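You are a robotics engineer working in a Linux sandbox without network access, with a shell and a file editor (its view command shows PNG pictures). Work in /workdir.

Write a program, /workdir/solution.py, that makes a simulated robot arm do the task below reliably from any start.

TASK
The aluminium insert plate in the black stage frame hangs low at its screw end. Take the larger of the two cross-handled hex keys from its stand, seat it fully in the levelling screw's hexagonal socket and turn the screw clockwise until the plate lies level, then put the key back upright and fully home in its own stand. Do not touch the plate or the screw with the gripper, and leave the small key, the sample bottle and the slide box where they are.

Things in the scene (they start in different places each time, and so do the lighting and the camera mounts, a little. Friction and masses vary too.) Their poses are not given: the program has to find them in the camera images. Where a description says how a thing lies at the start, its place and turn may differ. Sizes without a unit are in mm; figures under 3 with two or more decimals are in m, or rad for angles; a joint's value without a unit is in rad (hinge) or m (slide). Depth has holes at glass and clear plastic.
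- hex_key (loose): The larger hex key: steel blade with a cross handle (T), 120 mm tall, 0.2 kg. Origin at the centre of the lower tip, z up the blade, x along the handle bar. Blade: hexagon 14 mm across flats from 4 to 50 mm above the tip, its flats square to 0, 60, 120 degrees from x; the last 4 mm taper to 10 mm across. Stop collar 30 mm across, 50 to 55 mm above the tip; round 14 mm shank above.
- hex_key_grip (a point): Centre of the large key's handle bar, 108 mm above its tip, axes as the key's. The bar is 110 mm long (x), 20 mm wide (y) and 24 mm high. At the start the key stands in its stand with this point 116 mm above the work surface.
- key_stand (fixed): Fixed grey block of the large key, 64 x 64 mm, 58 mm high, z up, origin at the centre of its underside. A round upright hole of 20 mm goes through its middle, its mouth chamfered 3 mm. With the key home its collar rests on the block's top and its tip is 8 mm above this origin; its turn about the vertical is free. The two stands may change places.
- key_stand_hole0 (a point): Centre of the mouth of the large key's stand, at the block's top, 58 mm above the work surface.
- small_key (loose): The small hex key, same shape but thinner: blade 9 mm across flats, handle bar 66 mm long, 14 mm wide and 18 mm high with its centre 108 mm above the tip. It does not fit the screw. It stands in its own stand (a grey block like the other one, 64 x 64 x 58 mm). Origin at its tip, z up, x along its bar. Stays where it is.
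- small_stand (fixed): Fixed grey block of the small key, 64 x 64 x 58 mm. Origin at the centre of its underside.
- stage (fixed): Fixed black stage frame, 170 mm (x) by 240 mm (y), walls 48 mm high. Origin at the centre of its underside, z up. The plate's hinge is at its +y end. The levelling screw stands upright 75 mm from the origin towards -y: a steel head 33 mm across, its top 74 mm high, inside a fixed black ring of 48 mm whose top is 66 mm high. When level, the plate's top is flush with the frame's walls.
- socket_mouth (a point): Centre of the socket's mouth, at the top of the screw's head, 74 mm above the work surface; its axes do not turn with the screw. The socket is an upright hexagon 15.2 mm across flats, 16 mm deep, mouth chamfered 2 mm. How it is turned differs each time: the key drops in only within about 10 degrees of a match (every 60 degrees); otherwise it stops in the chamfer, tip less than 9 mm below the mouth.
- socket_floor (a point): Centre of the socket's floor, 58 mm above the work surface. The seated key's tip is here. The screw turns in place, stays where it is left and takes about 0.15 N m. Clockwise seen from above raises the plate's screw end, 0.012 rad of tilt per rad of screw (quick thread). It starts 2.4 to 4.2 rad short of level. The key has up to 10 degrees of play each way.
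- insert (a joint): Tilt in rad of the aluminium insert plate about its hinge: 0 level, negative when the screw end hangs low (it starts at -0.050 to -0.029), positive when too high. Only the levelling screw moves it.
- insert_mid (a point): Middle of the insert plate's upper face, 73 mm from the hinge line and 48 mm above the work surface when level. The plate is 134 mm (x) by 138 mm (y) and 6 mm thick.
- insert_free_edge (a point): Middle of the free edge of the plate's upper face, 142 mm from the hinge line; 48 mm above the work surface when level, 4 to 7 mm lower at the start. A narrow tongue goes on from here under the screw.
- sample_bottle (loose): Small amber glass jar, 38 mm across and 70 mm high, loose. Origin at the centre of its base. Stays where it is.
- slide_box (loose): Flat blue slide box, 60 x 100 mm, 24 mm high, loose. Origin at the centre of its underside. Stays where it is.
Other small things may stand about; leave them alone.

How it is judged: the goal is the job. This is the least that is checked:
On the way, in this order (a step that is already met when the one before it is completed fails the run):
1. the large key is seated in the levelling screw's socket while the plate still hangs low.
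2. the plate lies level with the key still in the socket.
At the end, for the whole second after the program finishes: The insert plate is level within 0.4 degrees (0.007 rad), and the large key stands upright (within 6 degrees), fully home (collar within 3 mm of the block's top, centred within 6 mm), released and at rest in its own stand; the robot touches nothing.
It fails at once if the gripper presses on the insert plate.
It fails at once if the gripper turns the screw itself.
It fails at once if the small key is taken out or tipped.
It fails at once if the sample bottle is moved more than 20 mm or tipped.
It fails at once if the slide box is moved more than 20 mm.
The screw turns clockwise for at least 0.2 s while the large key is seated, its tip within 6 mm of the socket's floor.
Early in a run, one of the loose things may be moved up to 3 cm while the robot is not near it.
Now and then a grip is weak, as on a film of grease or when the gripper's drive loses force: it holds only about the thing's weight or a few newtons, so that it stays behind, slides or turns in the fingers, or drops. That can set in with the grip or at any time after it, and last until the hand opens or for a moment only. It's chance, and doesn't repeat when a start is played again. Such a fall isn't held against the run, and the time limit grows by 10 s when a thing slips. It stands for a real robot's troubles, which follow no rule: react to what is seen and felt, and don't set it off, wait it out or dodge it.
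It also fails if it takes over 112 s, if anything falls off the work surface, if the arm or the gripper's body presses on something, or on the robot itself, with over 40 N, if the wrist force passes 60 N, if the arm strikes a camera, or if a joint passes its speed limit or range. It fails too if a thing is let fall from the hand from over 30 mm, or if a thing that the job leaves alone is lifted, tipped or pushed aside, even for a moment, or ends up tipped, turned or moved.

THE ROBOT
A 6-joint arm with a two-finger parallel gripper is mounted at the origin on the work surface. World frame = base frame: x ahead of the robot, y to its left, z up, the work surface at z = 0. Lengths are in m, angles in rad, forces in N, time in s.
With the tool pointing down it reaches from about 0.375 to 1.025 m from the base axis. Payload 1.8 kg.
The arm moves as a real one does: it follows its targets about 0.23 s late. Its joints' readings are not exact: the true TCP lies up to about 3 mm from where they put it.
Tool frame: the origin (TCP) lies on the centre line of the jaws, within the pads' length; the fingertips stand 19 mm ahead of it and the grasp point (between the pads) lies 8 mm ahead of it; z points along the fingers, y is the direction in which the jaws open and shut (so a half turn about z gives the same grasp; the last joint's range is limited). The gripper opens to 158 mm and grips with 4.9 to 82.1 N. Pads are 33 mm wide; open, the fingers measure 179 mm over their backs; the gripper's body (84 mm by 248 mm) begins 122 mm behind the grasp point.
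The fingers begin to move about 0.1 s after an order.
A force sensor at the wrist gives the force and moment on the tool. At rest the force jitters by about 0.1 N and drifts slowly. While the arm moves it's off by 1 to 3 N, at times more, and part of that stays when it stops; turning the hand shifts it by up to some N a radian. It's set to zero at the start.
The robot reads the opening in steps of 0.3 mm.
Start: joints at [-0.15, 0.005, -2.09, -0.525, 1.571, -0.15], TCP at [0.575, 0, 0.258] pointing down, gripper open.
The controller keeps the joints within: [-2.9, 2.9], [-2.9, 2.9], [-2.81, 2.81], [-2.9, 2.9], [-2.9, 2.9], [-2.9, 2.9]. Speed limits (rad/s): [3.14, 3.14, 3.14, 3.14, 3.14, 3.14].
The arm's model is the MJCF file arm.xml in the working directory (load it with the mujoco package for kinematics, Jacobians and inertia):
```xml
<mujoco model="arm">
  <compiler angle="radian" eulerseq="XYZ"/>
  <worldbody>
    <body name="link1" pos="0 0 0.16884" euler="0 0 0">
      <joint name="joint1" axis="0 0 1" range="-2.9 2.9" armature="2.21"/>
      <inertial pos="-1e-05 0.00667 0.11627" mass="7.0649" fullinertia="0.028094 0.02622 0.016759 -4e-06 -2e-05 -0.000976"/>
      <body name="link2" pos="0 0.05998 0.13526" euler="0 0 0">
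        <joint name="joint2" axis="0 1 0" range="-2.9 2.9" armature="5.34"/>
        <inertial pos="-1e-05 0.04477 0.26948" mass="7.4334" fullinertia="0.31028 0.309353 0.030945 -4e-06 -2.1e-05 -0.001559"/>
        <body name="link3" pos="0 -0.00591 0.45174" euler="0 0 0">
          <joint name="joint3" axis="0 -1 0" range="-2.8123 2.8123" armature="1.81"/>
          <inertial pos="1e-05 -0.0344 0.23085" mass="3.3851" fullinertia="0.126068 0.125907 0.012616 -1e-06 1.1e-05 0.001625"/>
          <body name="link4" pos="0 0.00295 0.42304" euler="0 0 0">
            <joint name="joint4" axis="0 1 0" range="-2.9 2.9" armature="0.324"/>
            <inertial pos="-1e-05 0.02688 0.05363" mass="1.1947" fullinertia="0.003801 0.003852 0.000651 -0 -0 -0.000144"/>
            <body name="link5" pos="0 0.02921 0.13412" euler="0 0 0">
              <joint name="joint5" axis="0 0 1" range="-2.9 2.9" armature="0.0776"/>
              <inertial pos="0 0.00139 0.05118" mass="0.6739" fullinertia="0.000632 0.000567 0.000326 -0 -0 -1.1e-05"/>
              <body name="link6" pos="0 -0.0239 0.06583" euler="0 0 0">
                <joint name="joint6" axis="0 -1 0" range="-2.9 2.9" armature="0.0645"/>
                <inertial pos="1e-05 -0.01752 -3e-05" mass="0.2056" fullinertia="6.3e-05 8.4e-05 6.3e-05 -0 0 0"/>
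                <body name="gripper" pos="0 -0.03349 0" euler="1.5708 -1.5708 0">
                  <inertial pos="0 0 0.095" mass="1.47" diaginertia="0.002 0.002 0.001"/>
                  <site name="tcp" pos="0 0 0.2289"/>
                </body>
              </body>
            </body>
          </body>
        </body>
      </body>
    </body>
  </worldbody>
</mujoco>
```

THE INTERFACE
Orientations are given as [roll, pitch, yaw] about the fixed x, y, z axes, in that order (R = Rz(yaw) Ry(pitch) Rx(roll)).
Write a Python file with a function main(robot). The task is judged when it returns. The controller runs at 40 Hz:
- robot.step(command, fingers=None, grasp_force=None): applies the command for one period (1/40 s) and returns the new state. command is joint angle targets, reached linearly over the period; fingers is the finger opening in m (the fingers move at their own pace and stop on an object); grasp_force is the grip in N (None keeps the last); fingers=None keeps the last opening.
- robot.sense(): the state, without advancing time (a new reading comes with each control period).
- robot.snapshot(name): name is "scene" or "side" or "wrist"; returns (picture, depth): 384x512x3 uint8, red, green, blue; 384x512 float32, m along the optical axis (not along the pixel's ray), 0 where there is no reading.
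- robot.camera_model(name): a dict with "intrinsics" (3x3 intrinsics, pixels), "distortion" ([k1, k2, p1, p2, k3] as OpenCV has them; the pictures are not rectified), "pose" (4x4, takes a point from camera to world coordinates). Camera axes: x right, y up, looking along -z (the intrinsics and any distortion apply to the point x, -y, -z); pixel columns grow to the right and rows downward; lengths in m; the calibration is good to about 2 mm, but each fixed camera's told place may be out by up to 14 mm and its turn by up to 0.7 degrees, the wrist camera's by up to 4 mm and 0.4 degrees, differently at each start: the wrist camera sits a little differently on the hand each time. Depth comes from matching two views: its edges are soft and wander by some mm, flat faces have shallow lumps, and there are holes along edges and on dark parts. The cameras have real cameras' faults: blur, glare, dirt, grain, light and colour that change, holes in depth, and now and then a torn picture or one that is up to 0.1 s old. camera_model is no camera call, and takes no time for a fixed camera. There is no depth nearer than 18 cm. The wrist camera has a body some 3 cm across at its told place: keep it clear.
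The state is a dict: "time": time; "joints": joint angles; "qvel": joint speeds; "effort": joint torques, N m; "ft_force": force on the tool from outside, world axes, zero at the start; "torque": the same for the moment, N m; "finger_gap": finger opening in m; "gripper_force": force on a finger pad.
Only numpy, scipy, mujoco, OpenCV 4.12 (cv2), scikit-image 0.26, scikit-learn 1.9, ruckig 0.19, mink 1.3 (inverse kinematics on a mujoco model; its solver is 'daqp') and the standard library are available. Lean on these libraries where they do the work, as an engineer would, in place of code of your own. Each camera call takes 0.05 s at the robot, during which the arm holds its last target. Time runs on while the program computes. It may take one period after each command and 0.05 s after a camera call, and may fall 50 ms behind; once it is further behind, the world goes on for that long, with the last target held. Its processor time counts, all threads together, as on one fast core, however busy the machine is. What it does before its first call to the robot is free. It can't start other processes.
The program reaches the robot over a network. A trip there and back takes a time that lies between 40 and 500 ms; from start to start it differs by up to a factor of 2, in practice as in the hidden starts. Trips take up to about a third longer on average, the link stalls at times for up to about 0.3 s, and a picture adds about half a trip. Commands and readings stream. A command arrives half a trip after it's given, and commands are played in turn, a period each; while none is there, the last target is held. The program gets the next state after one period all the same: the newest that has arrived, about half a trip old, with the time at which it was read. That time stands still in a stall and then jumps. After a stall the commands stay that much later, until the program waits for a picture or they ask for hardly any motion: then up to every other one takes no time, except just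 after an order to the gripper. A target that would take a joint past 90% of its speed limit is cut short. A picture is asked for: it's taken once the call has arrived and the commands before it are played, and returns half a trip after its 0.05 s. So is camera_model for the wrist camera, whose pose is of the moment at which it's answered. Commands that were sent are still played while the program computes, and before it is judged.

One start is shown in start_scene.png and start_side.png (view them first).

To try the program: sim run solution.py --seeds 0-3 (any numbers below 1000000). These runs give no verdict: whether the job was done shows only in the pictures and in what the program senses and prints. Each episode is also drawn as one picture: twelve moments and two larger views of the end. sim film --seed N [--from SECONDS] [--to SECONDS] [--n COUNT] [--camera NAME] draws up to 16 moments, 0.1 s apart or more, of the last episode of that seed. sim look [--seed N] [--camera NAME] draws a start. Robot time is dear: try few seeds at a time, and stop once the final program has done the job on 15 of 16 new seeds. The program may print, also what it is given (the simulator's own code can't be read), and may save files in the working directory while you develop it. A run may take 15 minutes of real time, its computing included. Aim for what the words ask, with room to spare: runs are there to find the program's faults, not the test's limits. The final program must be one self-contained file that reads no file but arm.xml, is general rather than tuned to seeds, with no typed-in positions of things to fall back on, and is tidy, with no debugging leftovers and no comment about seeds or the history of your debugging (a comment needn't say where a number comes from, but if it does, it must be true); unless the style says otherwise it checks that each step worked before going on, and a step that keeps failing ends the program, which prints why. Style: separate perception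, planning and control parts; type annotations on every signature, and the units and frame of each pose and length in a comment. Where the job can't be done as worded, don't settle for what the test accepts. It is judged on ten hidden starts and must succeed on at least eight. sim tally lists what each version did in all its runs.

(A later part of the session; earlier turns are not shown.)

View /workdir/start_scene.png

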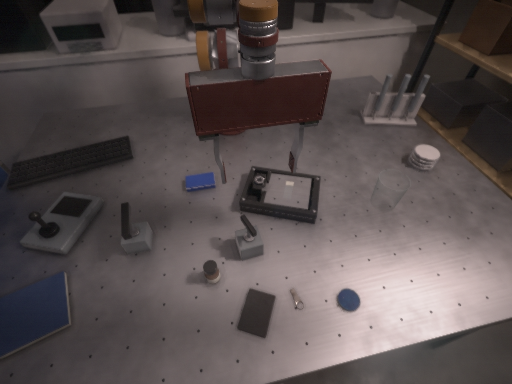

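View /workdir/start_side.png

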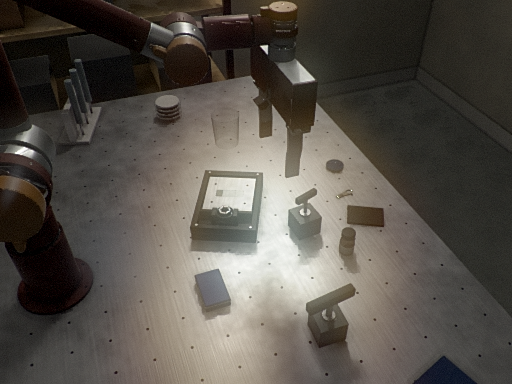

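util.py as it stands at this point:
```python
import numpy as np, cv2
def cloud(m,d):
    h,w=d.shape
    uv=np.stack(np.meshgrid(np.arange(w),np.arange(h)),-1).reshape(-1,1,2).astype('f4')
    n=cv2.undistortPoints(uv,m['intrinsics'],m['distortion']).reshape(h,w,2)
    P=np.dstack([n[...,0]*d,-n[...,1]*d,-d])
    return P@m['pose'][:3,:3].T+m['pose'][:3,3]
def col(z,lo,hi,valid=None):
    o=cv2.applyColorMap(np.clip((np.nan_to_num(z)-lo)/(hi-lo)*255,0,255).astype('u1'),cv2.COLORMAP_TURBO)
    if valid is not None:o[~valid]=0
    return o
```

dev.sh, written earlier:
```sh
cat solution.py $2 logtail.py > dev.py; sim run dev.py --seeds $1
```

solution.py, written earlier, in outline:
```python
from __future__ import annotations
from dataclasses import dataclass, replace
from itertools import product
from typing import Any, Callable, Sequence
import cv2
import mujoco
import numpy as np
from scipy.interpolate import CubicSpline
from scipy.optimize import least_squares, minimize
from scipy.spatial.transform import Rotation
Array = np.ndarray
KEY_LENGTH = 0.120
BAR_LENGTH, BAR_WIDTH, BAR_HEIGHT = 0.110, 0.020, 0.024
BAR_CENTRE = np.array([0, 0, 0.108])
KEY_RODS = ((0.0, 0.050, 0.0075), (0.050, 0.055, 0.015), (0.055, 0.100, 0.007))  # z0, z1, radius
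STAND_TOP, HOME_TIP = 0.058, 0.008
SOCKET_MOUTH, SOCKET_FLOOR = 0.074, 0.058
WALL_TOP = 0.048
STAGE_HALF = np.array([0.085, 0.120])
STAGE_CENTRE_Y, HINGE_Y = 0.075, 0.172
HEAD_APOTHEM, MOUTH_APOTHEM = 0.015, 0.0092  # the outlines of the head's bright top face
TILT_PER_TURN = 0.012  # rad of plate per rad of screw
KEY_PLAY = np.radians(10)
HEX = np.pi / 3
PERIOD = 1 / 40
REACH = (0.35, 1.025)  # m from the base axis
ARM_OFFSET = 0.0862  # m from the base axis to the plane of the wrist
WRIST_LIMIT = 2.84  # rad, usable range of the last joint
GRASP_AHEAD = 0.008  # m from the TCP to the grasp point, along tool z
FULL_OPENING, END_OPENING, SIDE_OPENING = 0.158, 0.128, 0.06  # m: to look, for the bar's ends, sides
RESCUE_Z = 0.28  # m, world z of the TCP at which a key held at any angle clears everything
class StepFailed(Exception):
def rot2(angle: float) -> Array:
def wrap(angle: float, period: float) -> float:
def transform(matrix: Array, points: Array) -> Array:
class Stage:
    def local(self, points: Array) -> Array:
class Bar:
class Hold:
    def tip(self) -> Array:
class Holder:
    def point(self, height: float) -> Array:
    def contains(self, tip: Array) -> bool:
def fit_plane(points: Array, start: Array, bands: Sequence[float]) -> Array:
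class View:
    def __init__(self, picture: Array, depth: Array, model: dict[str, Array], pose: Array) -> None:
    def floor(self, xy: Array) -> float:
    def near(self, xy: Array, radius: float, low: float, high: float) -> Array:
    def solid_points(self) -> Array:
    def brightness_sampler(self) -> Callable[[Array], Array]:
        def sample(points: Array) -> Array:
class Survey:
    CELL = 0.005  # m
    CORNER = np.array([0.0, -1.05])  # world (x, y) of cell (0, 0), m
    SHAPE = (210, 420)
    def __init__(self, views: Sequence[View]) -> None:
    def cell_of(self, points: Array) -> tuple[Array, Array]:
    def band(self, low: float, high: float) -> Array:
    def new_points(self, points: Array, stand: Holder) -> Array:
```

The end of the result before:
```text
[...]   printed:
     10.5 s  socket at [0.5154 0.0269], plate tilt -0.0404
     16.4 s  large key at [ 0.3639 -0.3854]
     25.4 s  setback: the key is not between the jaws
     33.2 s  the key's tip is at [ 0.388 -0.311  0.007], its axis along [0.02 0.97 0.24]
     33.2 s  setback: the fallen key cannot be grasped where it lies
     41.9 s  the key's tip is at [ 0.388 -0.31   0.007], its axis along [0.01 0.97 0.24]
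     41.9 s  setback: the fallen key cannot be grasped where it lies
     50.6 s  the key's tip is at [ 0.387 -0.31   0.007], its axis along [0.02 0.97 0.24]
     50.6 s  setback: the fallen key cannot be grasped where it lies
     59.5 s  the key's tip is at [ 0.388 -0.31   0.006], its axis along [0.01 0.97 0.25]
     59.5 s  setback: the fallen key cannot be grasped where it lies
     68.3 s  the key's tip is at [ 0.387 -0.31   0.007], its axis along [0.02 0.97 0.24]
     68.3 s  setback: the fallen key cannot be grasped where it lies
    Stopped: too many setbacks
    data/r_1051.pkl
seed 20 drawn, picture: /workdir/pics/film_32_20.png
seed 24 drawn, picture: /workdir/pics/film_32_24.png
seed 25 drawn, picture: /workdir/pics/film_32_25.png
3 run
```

```bash
cd /workdir; cat > t9.py <<'E'
import solution
from solution import *
from util import col
import pickle,sys,time
np.set_printoptions(precision=3,suppress=True,linewidth=200)
P=Planner();tiles=[];cases=[]
for f,sxy,t0 in (('1048',[0.5529,-0.0944],26.1),('1049',[0.5902,-0.349],23),('1051',[0.3639,-0.3854],25.5)):
    o=pickle.load(open(f'data/r_{f}.pkl','rb'));sh=o['shots']
    mk=lambda s:View(s['im'],s['d'],o['model'],P.tool(s['s']['joints'])@o['mount'])
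    sv=Survey([View(s['im'],s['d'],s['m'],s['m']['pose']) for s in sh[:2]]);stand=Holder('stand',np.array(sxy),0,.058,.008)
    a,b=[s for s in sh if s['s']['time']>t0][:2];va,vb=mk(a),mk(b)
    t=time.process_time();key=find_loose_key(sv.new_points(va.solid_points(),stand),va.pose[:3,3]);t1=time.process_time()
    key=refit_key(vb.near(transform(key,.7*BAR_CENTRE)[:2],.12,.005,.14),vb.pose[:3,3],key);print(key,t1-t,time.process_time()-t1)
    ob=np.r_[va.solid_points(),vb.solid_points()][::3];ob=ob[key_distance(key,ob)>.007]
    cases.append((key,ob,b['s']['joints'],sxy))
    im=b['im'][...,::-1].copy();im2=np.zeros_like(im);im2[vb.depth>0]=col(vb.points[:,2:3],0,.07)[:,0];im3=np.zeros_like(im);im3[vb.depth>0]=col(key_distance(key,vb.points)[:,None],-.01,.01)[:,0]
    tiles.append(np.hstack([im,im2,im3]))
cv2.imwrite('m.png',np.vstack(tiles));pickle.dump(cases,open('data/cases.pkl','wb'))
E
OMP_NUM_THREADS=1 python t9.py
```

View /workdir/m.png

```text
[[-0.503 -0.061 -0.862  0.534]
 [-0.864  0.032  0.502 -0.009]
 [-0.003  0.998 -0.069  0.018]
 [ 0.     0.     0.     1.   ]] 0.32224733699999997 0.036336005999999976
[[-1.     0.002 -0.029  0.596]
 [-0.029  0.065  0.997 -0.256]
 [ 0.004  0.998 -0.065  0.018]
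 [ 0.     0.     0.     1.   ]] 0.34497406500000016 0.03698758599999996
[[-0.926  0.377  0.019  0.388]
 [-0.073 -0.228  0.971 -0.311]
 [ 0.37   0.898  0.239  0.005]
 [ 0.     0.     0.     1.   ]] 0.3658204279999999 0.04608578200000002
```

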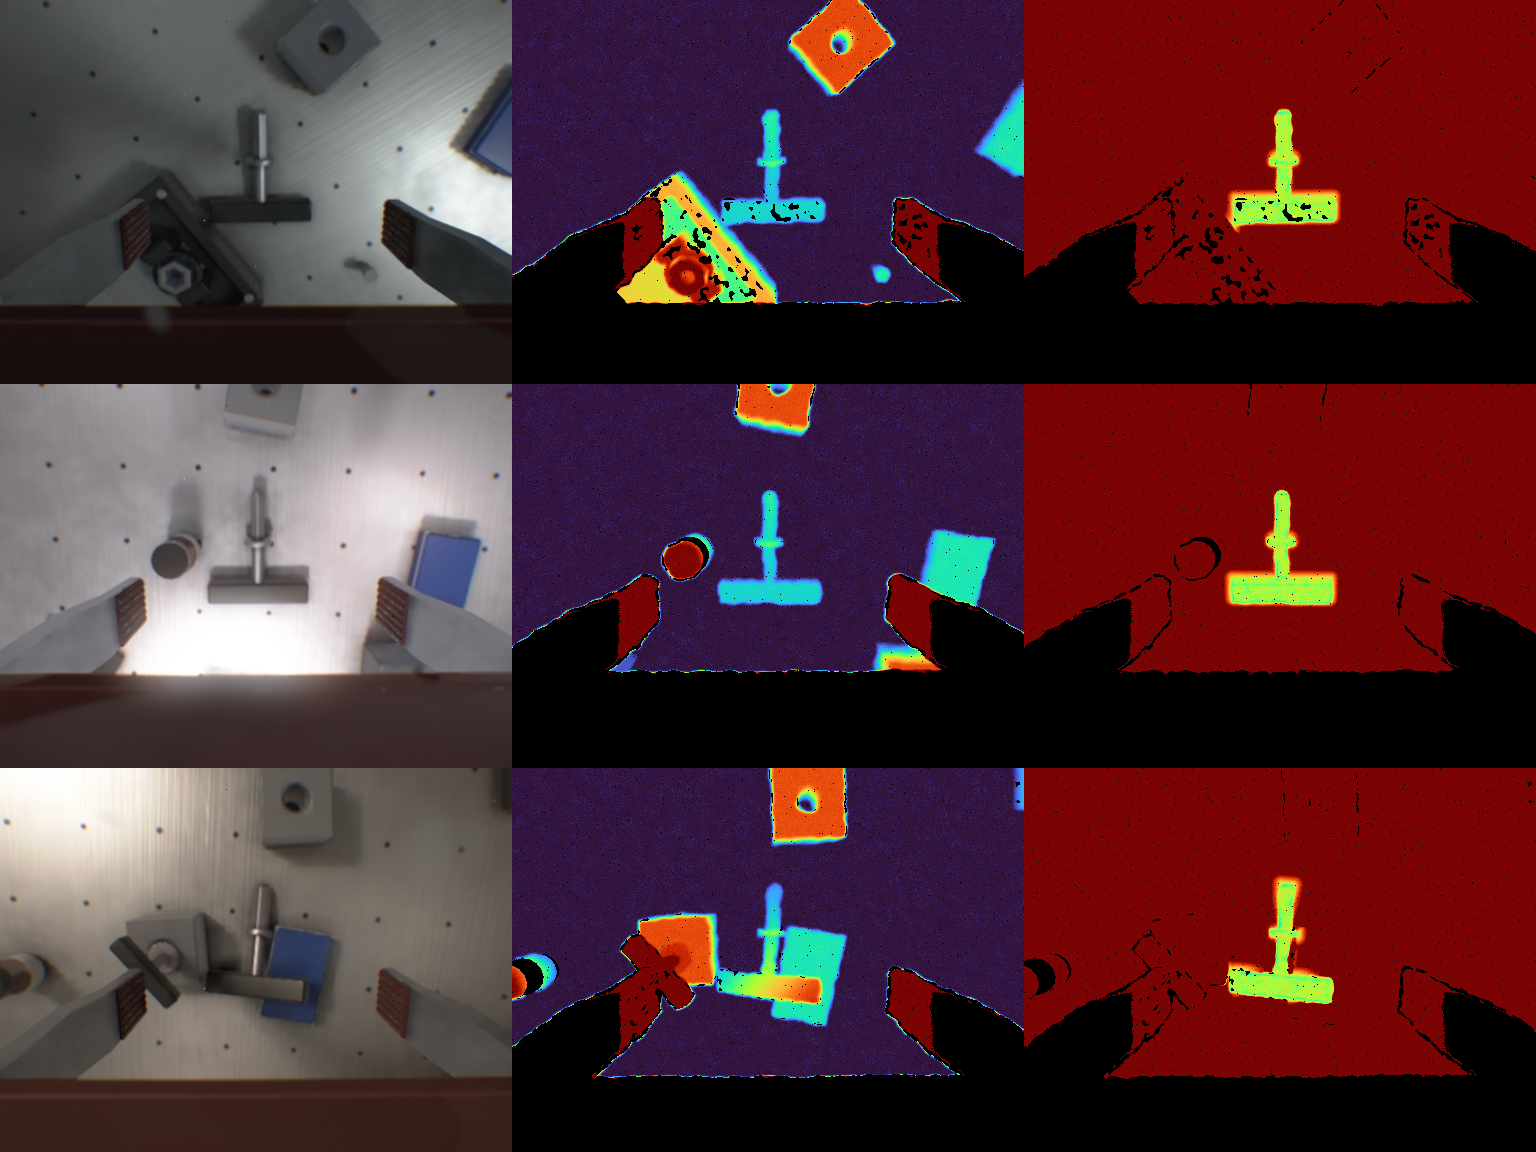

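```bash
cd /workdir; cat > t10.py <<'E'
import solution
from solution import *
import pickle,time
np.set_printoptions(precision=3,suppress=True,linewidth=200)
P=Planner()
key,ob,q,sxy=pickle.load(open('data/cases.pkl','rb'))[1];T=P.tool(q)
h=solution.hand_is_clear
def hc(p,o):
    r=h(p,o);print('clear',p,r);return r
solution.hand_is_clear=hc
c=P.can_follow
def cf(*a):
    r=c(*a);print('follow',r);return r
P.can_follow=cf
try:print(plan_rescue(P,Pose(T[:3,3],wrist_angle(T[:2,3],q[5])),q,key,Holder('s',np.array(sxy),0,.058,.008),ob))
except Exception as e:print(e)
E
python t10.py | cut -c1-170 | head -50
```

```bash
cd /workdir; bash dev.sh 30-41 | grep -v "printed\|drawn"
```

```text
clear Pose(position=array([ 0.592, -0.142,  0.017]), yaw=np.float64(-1.5416637685244943), tilt=np.float64(0.763379517135432), roll=np.float64(-0.004222498128114457)) Fals
clear Pose(position=array([ 0.592, -0.14 ,  0.02 ]), yaw=np.float64(-1.5416637685244943), tilt=np.float64(0.763379517135432), roll=np.float64(-0.004222498128114457)) Fals
clear Pose(position=array([ 0.592, -0.139,  0.023]), yaw=np.float64(-1.5416637685244943), tilt=np.float64(0.763379517135432), roll=np.float64(-0.004222498128114457)) Fals
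clear Pose(position=array([ 0.592, -0.137,  0.025]), yaw=np.float64(-1.5416637685244943), tilt=np.float64(0.763379517135432), roll=np.float64(-0.004222498128114457)) Fals
clear Pose(position=array([ 0.592, -0.142,  0.017]), yaw=np.float64(1.5999288850652986), tilt=np.float64(-0.763379517135432), roll=np.float64(0.004222498128114457)) False
clear Pose(position=array([ 0.592, -0.14 ,  0.02 ]), yaw=np.float64(1.5999288850652986), tilt=np.float64(-0.763379517135432), roll=np.float64(0.004222498128114457)) False
clear Pose(position=array([ 0.592, -0.139,  0.023]), yaw=np.float64(1.5999288850652986), tilt=np.float64(-0.763379517135432), roll=np.float64(0.004222498128114457)) False
clear Pose(position=array([ 0.592, -0.137,  0.025]), yaw=np.float64(1.5999288850652986), tilt=np.float64(-0.763379517135432), roll=np.float64(0.004222498128114457)) False
clear Pose(position=array([ 0.592, -0.143,  0.017]), yaw=np.float64(-1.5416637685244943), tilt=np.float64(0.5888465919359991), roll=np.float64(-0.004222498128114457)) Fal
clear Pose(position=array([ 0.592, -0.142,  0.021]), yaw=np.float64(-1.5416637685244943), tilt=np.float64(0.5888465919359991), roll=np.float64(-0.004222498128114457)) Fal
clear Pose(position=array([ 0.592, -0.141,  0.024]), yaw=np.float64(-1.5416637685244943), tilt=np.float64(0.5888465919359991), roll=np.float64(-0.004222498128114457)) Fal
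clear Pose(position=array([ 0.592, -0.139,  0.027]), yaw=np.float64(-1.5416637685244943), tilt=np.float64(0.5888465919359991), roll=np.float64(-0.004222498128114457)) Fal
clear Pose(position=array([ 0.592, -0.143,  0.017]), yaw=np.float64(1.5999288850652986), tilt=np.float64(-0.5888465919359991), roll=np.float64(0.004222498128114457)) Fals
clear Pose(position=array([ 0.592, -0.142,  0.021]), yaw=np.float64(1.5999288850652986), tilt=np.float64(-0.5888465919359991), roll=np.float64(0.004222498128114457)) Fals
clear Pose(position=array([ 0.592, -0.141,  0.024]), yaw=np.float64(1.5999288850652986), tilt=np.float64(-0.5888465919359991), roll=np.float64(0.004222498128114457)) Fals
clear Pose(position=array([ 0.592, -0.139,  0.027]), yaw=np.float64(1.5999288850652986), tilt=np.float64(-0.5888465919359991), roll=np.float64(0.004222498128114457)) Fals
clear Pose(position=array([ 0.592, -0.141,  0.015]), yaw=np.float64(-1.5416637685244943), tilt=np.float64(0.9379124423348649), roll=np.float64(-0.004222498128114457)) Fal
clear Pose(position=array([ 0.592, -0.139,  0.019]), yaw=np.float64(-1.5416637685244943), tilt=np.float64(0.9379124423348649), roll=np.float64(-0.004222498128114457)) Fal
clear Pose(position=array([ 0.592, -0.137,  0.021]), yaw=np.float64(-1.5416637685244943), tilt=np.float64(0.9379124423348649), roll=np.float64(-0.004222498128114457)) Fal
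clear Pose(position=array([ 0.592, -0.135,  0.023]), yaw=np.float64(-1.5416637685244943), tilt=np.float64(0.9379124423348649), roll=np.float64(-0.004222498128114457)) Fal
clear Pose(position=array([ 0.592, -0.141,  0.015]), yaw=np.float64(1.5999288850652986), tilt=np.float64(-0.9379124423348649), roll=np.float64(0.004222498128114457)) Fals
clear Pose(position=array([ 0.592, -0.139,  0.019]), yaw=np.float64(1.5999288850652986), tilt=np.float64(-0.9379124423348649), roll=np.float64(0.004222498128114457)) Fals
clear Pose(position=array([ 0.592, -0.137,  0.021]), yaw=np.float64(1.5999288850652986), tilt=np.float64(-0.9379124423348649), roll=np.float64(0.004222498128114457)) Fals
clear Pose(position=array([ 0.592, -0.135,  0.023]), yaw=np.float64(1.5999288850652986), tilt=np.float64(-0.9379124423348649), roll=np.float64(0.004222498128114457)) Fals
clear Pose(position=array([ 0.592, -0.145,  0.018]), yaw=np.float64(-1.5416637685244943), tilt=np.float64(0.4143136667365661), roll=np.float64(-0.004222498128114457)) Fal
clear Pose(position=array([ 0.592, -0.144,  0.022]), yaw=np.float64(-1.5416637685244943), tilt=np.float64(0.4143136667365661), roll=np.float64(-0.004222498128114457)) Fal
clear Pose(position=array([ 0.592, -0.143,  0.025]), yaw=np.float64(-1.5416637685244943), tilt=np.float64(0.4143136667365661), roll=np.float64(-0.004222498128114457)) Fal
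clear Pose(position=array([ 0.592, -0.142,  0.028]), yaw=np.float64(-1.5416637685244943), tilt=np.float64(0.4143136667365661), roll=np.float64(-0.004222498128114457)) Fal
clear Pose(position=array([ 0.592, -0.145,  0.018]), yaw=np.float64(1.5999288850652986), tilt=np.float64(-0.4143136667365661), roll=np.float64(0.004222498128114457)) Fals
clear Pose(position=array([ 0.592, -0.144,  0.022]), yaw=np.float64(1.5999288850652986), tilt=np.float64(-0.4143136667365661), roll=np.float64(0.004222498128114457)) Fals
clear Pose(position=array([ 0.592, -0.143,  0.025]), yaw=np.float64(1.5999288850652986), tilt=np.float64(-0.4143136667365661), roll=np.float64(0.004222498128114457)) Fals
clear Pose(position=array([ 0.592, -0.142,  0.028]), yaw=np.float64(1.5999288850652986), tilt=np.float64(-0.4143136667365661), roll=np.float64(0.004222498128114457)) Fals
clear Pose(position=array([ 0.592, -0.146,  0.019]), yaw=np.float64(-1.5416637685244943), tilt=np.float64(0.23978074153713314), roll=np.float64(-0.004222498128114457)) Fa
clear Pose(position=array([ 0.592, -0.145,  0.022]), yaw=np.float64(-1.5416637685244943), tilt=np.float64(0.23978074153713314), roll=np.float64(-0.004222498128114457)) Fa
clear Pose(position=array([ 0.592, -0.145,  0.025]), yaw=np.float64(-1.5416637685244943), tilt=np.float64(0.23978074153713314), roll=np.float64(-0.004222498128114457)) Fa
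clear Pose(position=array([ 0.592, -0.144,  0.028]), yaw=np.float64(-1.5416637685244943), tilt=np.float64(0.23978074153713314), roll=np.float64(-0.004222498128114457)) Fa
clear Pose(position=array([ 0.592, -0.146,  0.019]), yaw=np.float64(1.5999288850652986), tilt=np.float64(-0.23978074153713314), roll=np.float64(0.004222498128114457)) Fal
clear Pose(position=array([ 0.592, -0.145,  0.022]), yaw=np.float64(1.5999288850652986), tilt=np.float64(-0.23978074153713314), roll=np.float64(0.004222498128114457)) Fal
clear Pose(position=array([ 0.592, -0.145,  0.025]), yaw=np.float64(1.5999288850652986), tilt=np.float64(-0.23978074153713314), roll=np.float64(0.004222498128114457)) Fal
clear Pose(position=array([ 0.592, -0.144,  0.028]), yaw=np.float64(1.5999288850652986), tilt=np.float64(-0.23978074153713314), roll=np.float64(0.004222498128114457)) Fal
the fallen key cannot be grasped where it lies
```

```text
seed 30: ran (56.93 s, 1.02 s of it while the program computed)
  peaks (forces smoothed over 0.04 s; joint_speed as a share of its limit): {'wrist_N': 17.07, 'joint_speed': 0.71}
     10.2 s  socket at [0.6133 0.1121], plate tilt -0.0423
     14.2 s  large key at [ 0.4815 -0.2165]
     30.8 s  the key is -0.5 mm from its seat in the socket F [-2.2 -0.1  7.4] 45
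     36.3 s  plate tilt -0.0025 after a turn of 3.77 F [-5.2  1.  11.1]
     38.7 s  plate tilt 0.0003 after a turn of 0.21 F [-4.1  0.8 10.4]
     51.6 s  the key is -0.1 mm from its seat in the stand F [-1.5  0.8  8.3] 45
     55.4 s  the key stands [ 0.2 -1.1 -0. ] mm from where it was found
     55.4 s  done: the plate is level and the key is home
    data/r_6064.pkl
seed 31: ran (48.17 s, 1.11 s of it while the program computed)
  peaks (forces smoothed over 0.04 s; joint_speed as a share of its limit): {'wrist_N': 9.68, 'joint_speed': 0.71}
      9.4 s  socket at [0.5183 0.033 ], plate tilt -0.0346
     13.1 s  large key at [ 0.5447 -0.2569]
     27.0 s  the key is -1.1 mm from its seat in the socket F [ 0.2 -0.1  0.1] 45
     31.6 s  plate tilt -0.0019 after a turn of 3.14 F [-4.1 -0.1  8.1]
     43.3 s  the key is -0.8 mm from its seat in the stand F [-0.1  0.   1.7] 45
     46.7 s  the key stands [ 0.4 -0.5 -0. ] mm from where it was found
     46.7 s  done: the plate is level and the key is home
    data/r_6067.pkl
seed 32: ran (73.09 s, 1.27 s of it while the program computed)
  peaks (forces smoothed over 0.04 s; joint_speed as a share of its limit): {'wrist_N': 14.13, 'joint_speed': 0.71}
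     11.5 s  socket at [0.5747 0.141 ], plate tilt -0.0425
     16.0 s  large key at [ 0.5705 -0.1121]
     32.3 s  the key is 0.1 mm from its seat in the socket F [-0.4  0.1  4.9] 33
     37.8 s  plate tilt -0.0003 after a turn of 3.79 F [-0.2  0.1  3.5]
     40.5 s  the key's tip has moved [0.  0.  4.9] mm in the hand
     40.5 s  setback: the key stays behind in the socket
     43.0 s  the key is 3.4 mm from its seat in the socket F [-8.6 -4.3 -1.3] 45
     65.6 s  the key is 0.8 mm from its seat in the stand F [-2.2  0.5  9.7] 45
     71.5 s  the key stands [ 1.1 -0.1 -0. ] mm from where it was found
     71.5 s  done: the plate is level and the key is home
    data/r_6070.pkl
seed 33: ran (55.49 s, 0.96 s of it while the program computed)
  peaks (forces smoothed over 0.04 s; joint_speed as a share of its limit): {'wrist_N': 9.73, 'joint_speed': 0.7}
     10.3 s  socket at [0.5854 0.0928], plate tilt -0.0336
     14.8 s  large key at [ 0.5384 -0.2325]
     24.6 s  the key's tip has moved [0.  0.  7.5] mm in the hand
     32.0 s  the key is -0.7 mm from its seat in the socket F [-3.4  0.2  8.1] 45
     37.0 s  plate tilt -0.0010 after a turn of 3.05 F [ 6.   0.4 -2.5]
     49.6 s  the key is -0.1 mm from its seat in the stand F [-1.6  1.3  8.6] 45
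     53.9 s  the key stands [ 0.7 -0.7  0. ] mm from where it was found
     53.9 s  done: the plate is level and the key is home
    data/r_6069.pkl
seed 34: ran (50.54 s, 1.18 s of it while the program computed)
  peaks (forces smoothed over 0.04 s; joint_speed as a share of its limit): {'wrist_N': 14.22, 'joint_speed': 0.71}
      9.9 s  socket at [0.4212 0.1077], plate tilt -0.0482
     13.5 s  large key at [ 0.4624 -0.1516]
     26.2 s  the key is -0.9 mm from its seat in the socket F [-1.4  0.5  2.6] 45
     31.8 s  plate tilt -0.0023 after a turn of 4.27 F [-8.6  0.8 13.7]
     33.6 s  plate tilt -0.0005 after a turn of 0.19 F [-8.7  0.8 13.6]
     44.0 s  the key is -0.2 mm from its seat in the stand F [-2.   0.8  8.5] 45
     49.0 s  the key stands [ 1.2 -0.9  0. ] mm from where it was found
     49.0 s  done: the plate is level and the key is home
    data/r_9947.pkl
seed 35: ran (52.87 s, 0.92 s of it while the program computed)
  peaks (forces smoothed over 0.04 s; joint_speed as a share of its limit): {'wrist_N': 14.83, 'joint_speed': 0.7}
      9.7 s  socket at [0.5153 0.0061], plate tilt -0.0472
     13.8 s  large key at [ 0.4707 -0.2375]
     28.7 s  the key is -1.1 mm from its seat in the socket F [ 0.1  0.1 -0.1] 45
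     34.4 s  plate tilt -0.0020 after a turn of 4.18 F [-0.1  1.9  2. ]
     36.5 s  plate tilt -0.0003 after a turn of 0.17 F [-0.3  2.7  4.9]
     47.8 s  the key is -1.0 mm from its seat in the stand F [-0.4  0.1  1.6] 45
     51.3 s  the key stands [-0.  -0.5  0. ] mm from where it was found
     51.3 s  done: the plate is level and the key is home
    data/r_10473.pkl
seed 36: ran (59.55 s, 1.23 s of it while the program computed)
  peaks (forces smoothed over 0.04 s; joint_speed as a share of its limit): {'wrist_N': 7.3, 'joint_speed': 0.71}
     10.6 s  socket at [0.5254 0.1816], plate tilt -0.0480
     14.7 s  large key at [ 0.3807 -0.1998]
     18.6 s  setback: the grip is weak (13 N)
     36.3 s  the key is -0.8 mm from its seat in the socket F [-0.6 -0.5  3. ] 45
     42.2 s  plate tilt -0.0013 after a turn of 4.25 F [-0.4 -0.4  2.9]
     44.6 s  the key's tip has moved [-2.9  0.   1.4] mm in the hand
     54.0 s  the key is -0.4 mm from its seat in the stand F [-1.8  1.4  8.5] 45
     58.0 s  the key stands [ 2.  -1.2  0.1] mm from where it was found
     58.0 s  done: the plate is level and the key is home
    data/r_10809.pkl
seed 37: ran (49.13 s, 1.25 s of it while the program computed)
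  peaks (forces smoothed over 0.04 s; joint_speed as a share of its limit): {'wrist_N': 9.27, 'joint_speed': 0.71}
      8.8 s  socket at [0.6266 0.1059], plate tilt -0.0476
     13.5 s  large key at [ 0.4282 -0.3318]
     27.4 s  the key is -0.7 mm from its seat in the socket F [-0.6 -0.2  2.6] 45
     32.8 s  plate tilt -0.0019 after a turn of 4.22 F [-2.9  0.3  8.2]
     44.6 s  the key is -0.2 mm from its seat in the stand F [-1.5  1.3  8.5] 45
     47.6 s  the key stands [ 0.7 -1.  -0. ] mm from where it was found
     47.6 s  done: the plate is level and the key is home
    data/r_13304.pkl
seed 38: ran (47.59 s, 1.07 s of it while the program computed)
  peaks (forces smoothed over 0.04 s; joint_speed as a share of its limit): {'wrist_N': 8.66, 'joint_speed': 0.71}
      9.3 s  socket at [0.5486 0.0348], plate tilt -0.0431
     13.5 s  large key at [ 0.4564 -0.133 ]
     27.2 s  the key is -1.2 mm from its seat in the socket F [-0.  -0.3  0.1] 45
     32.4 s  plate tilt -0.0008 after a turn of 3.84 F [ 1.   0.8 -1.2]
     42.7 s  the key is -0.7 mm from its seat in the stand F [-0.6  0.4  3.4] 45
     46.1 s  the key stands [ 0.3 -0.6  0. ] mm from where it was found
     46.1 s  done: the plate is level and the key is home
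    data/r_14417.pkl
seed 39: ran (54.27 s, 0.97 s of it while the program computed)
  peaks (forces smoothed over 0.04 s; joint_speed as a share of its limit): {'wrist_N': 15.57, 'joint_speed': 0.71}
     10.1 s  socket at [0.5231 0.149 ], plate tilt -0.0415
     14.7 s  large key at [ 0.408  -0.1117]
     31.1 s  the key is -0.5 mm from its seat in the socket F [-2.4  0.1  7.9] 45
     36.8 s  plate tilt -0.0010 after a turn of 3.71 F [-8.  -0.2 14.8]
     49.1 s  the key is 0.4 mm from its seat in the stand F [-3.   1.6 10.6] 45
     52.7 s  the key stands [-0.6 -0.2  0.1] mm from where it was found
     52.7 s  done: the plate is level and the key is home
    data/r_15089.pkl
seed 40: ran (47.39 s, 1.02 s of it while the program computed)
  peaks (forces smoothed over 0.04 s; joint_speed as a share of its limit): {'wrist_N': 9.08, 'joint_speed': 0.69}
      8.4 s  socket at [0.4949 0.0619], plate tilt -0.0434
     11.9 s  large key at [ 0.4694 -0.1787]
     25.1 s  the key is -0.9 mm from its seat in the socket F [-0.2  0.1  0.9] 45
     30.2 s  plate tilt -0.0022 after a turn of 3.87 F [-4.  -0.   8.7]
     32.0 s  plate tilt 0.0004 after a turn of 0.18 F [-3.9  0.2  8.8]
     43.0 s  the key is -0.0 mm from its seat in the stand F [-1.3  0.5  8.1] 45
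     45.9 s  the key stands [ 1.5 -0.5 -0.1] mm from where it was found
     45.9 s  done: the plate is level and the key is home
    data/r_16193.pkl
seed 41: ran (58.01 s, 1.19 s of it while the program computed)
  peaks (forces smoothed over 0.04 s; joint_speed as a share of its limit): {'wrist_N': 9.46, 'joint_speed': 0.71}
     11.2 s  socket at [0.5711 0.0431], plate tilt -0.0459
     15.6 s  large key at [ 0.4453 -0.1202]
     31.8 s  the key is -0.9 mm from its seat in the socket F [-0.4  0.2  1.6] 45
     37.8 s  plate tilt -0.0021 after a turn of 4.07 F [-4.7 -0.1  8.9]
     40.4 s  plate tilt 0.0007 after a turn of 0.18 F [-5.   0.1  9.2]
     52.6 s  the key is 0.1 mm from its seat in the stand F [-2.   0.4  9. ] 45
     56.4 s  the key stands [ 1.8 -1.1  0. ] mm from where it was found
     56.4 s  done: the plate is level and the key is home
    data/r_17508.pkl
12 run
```

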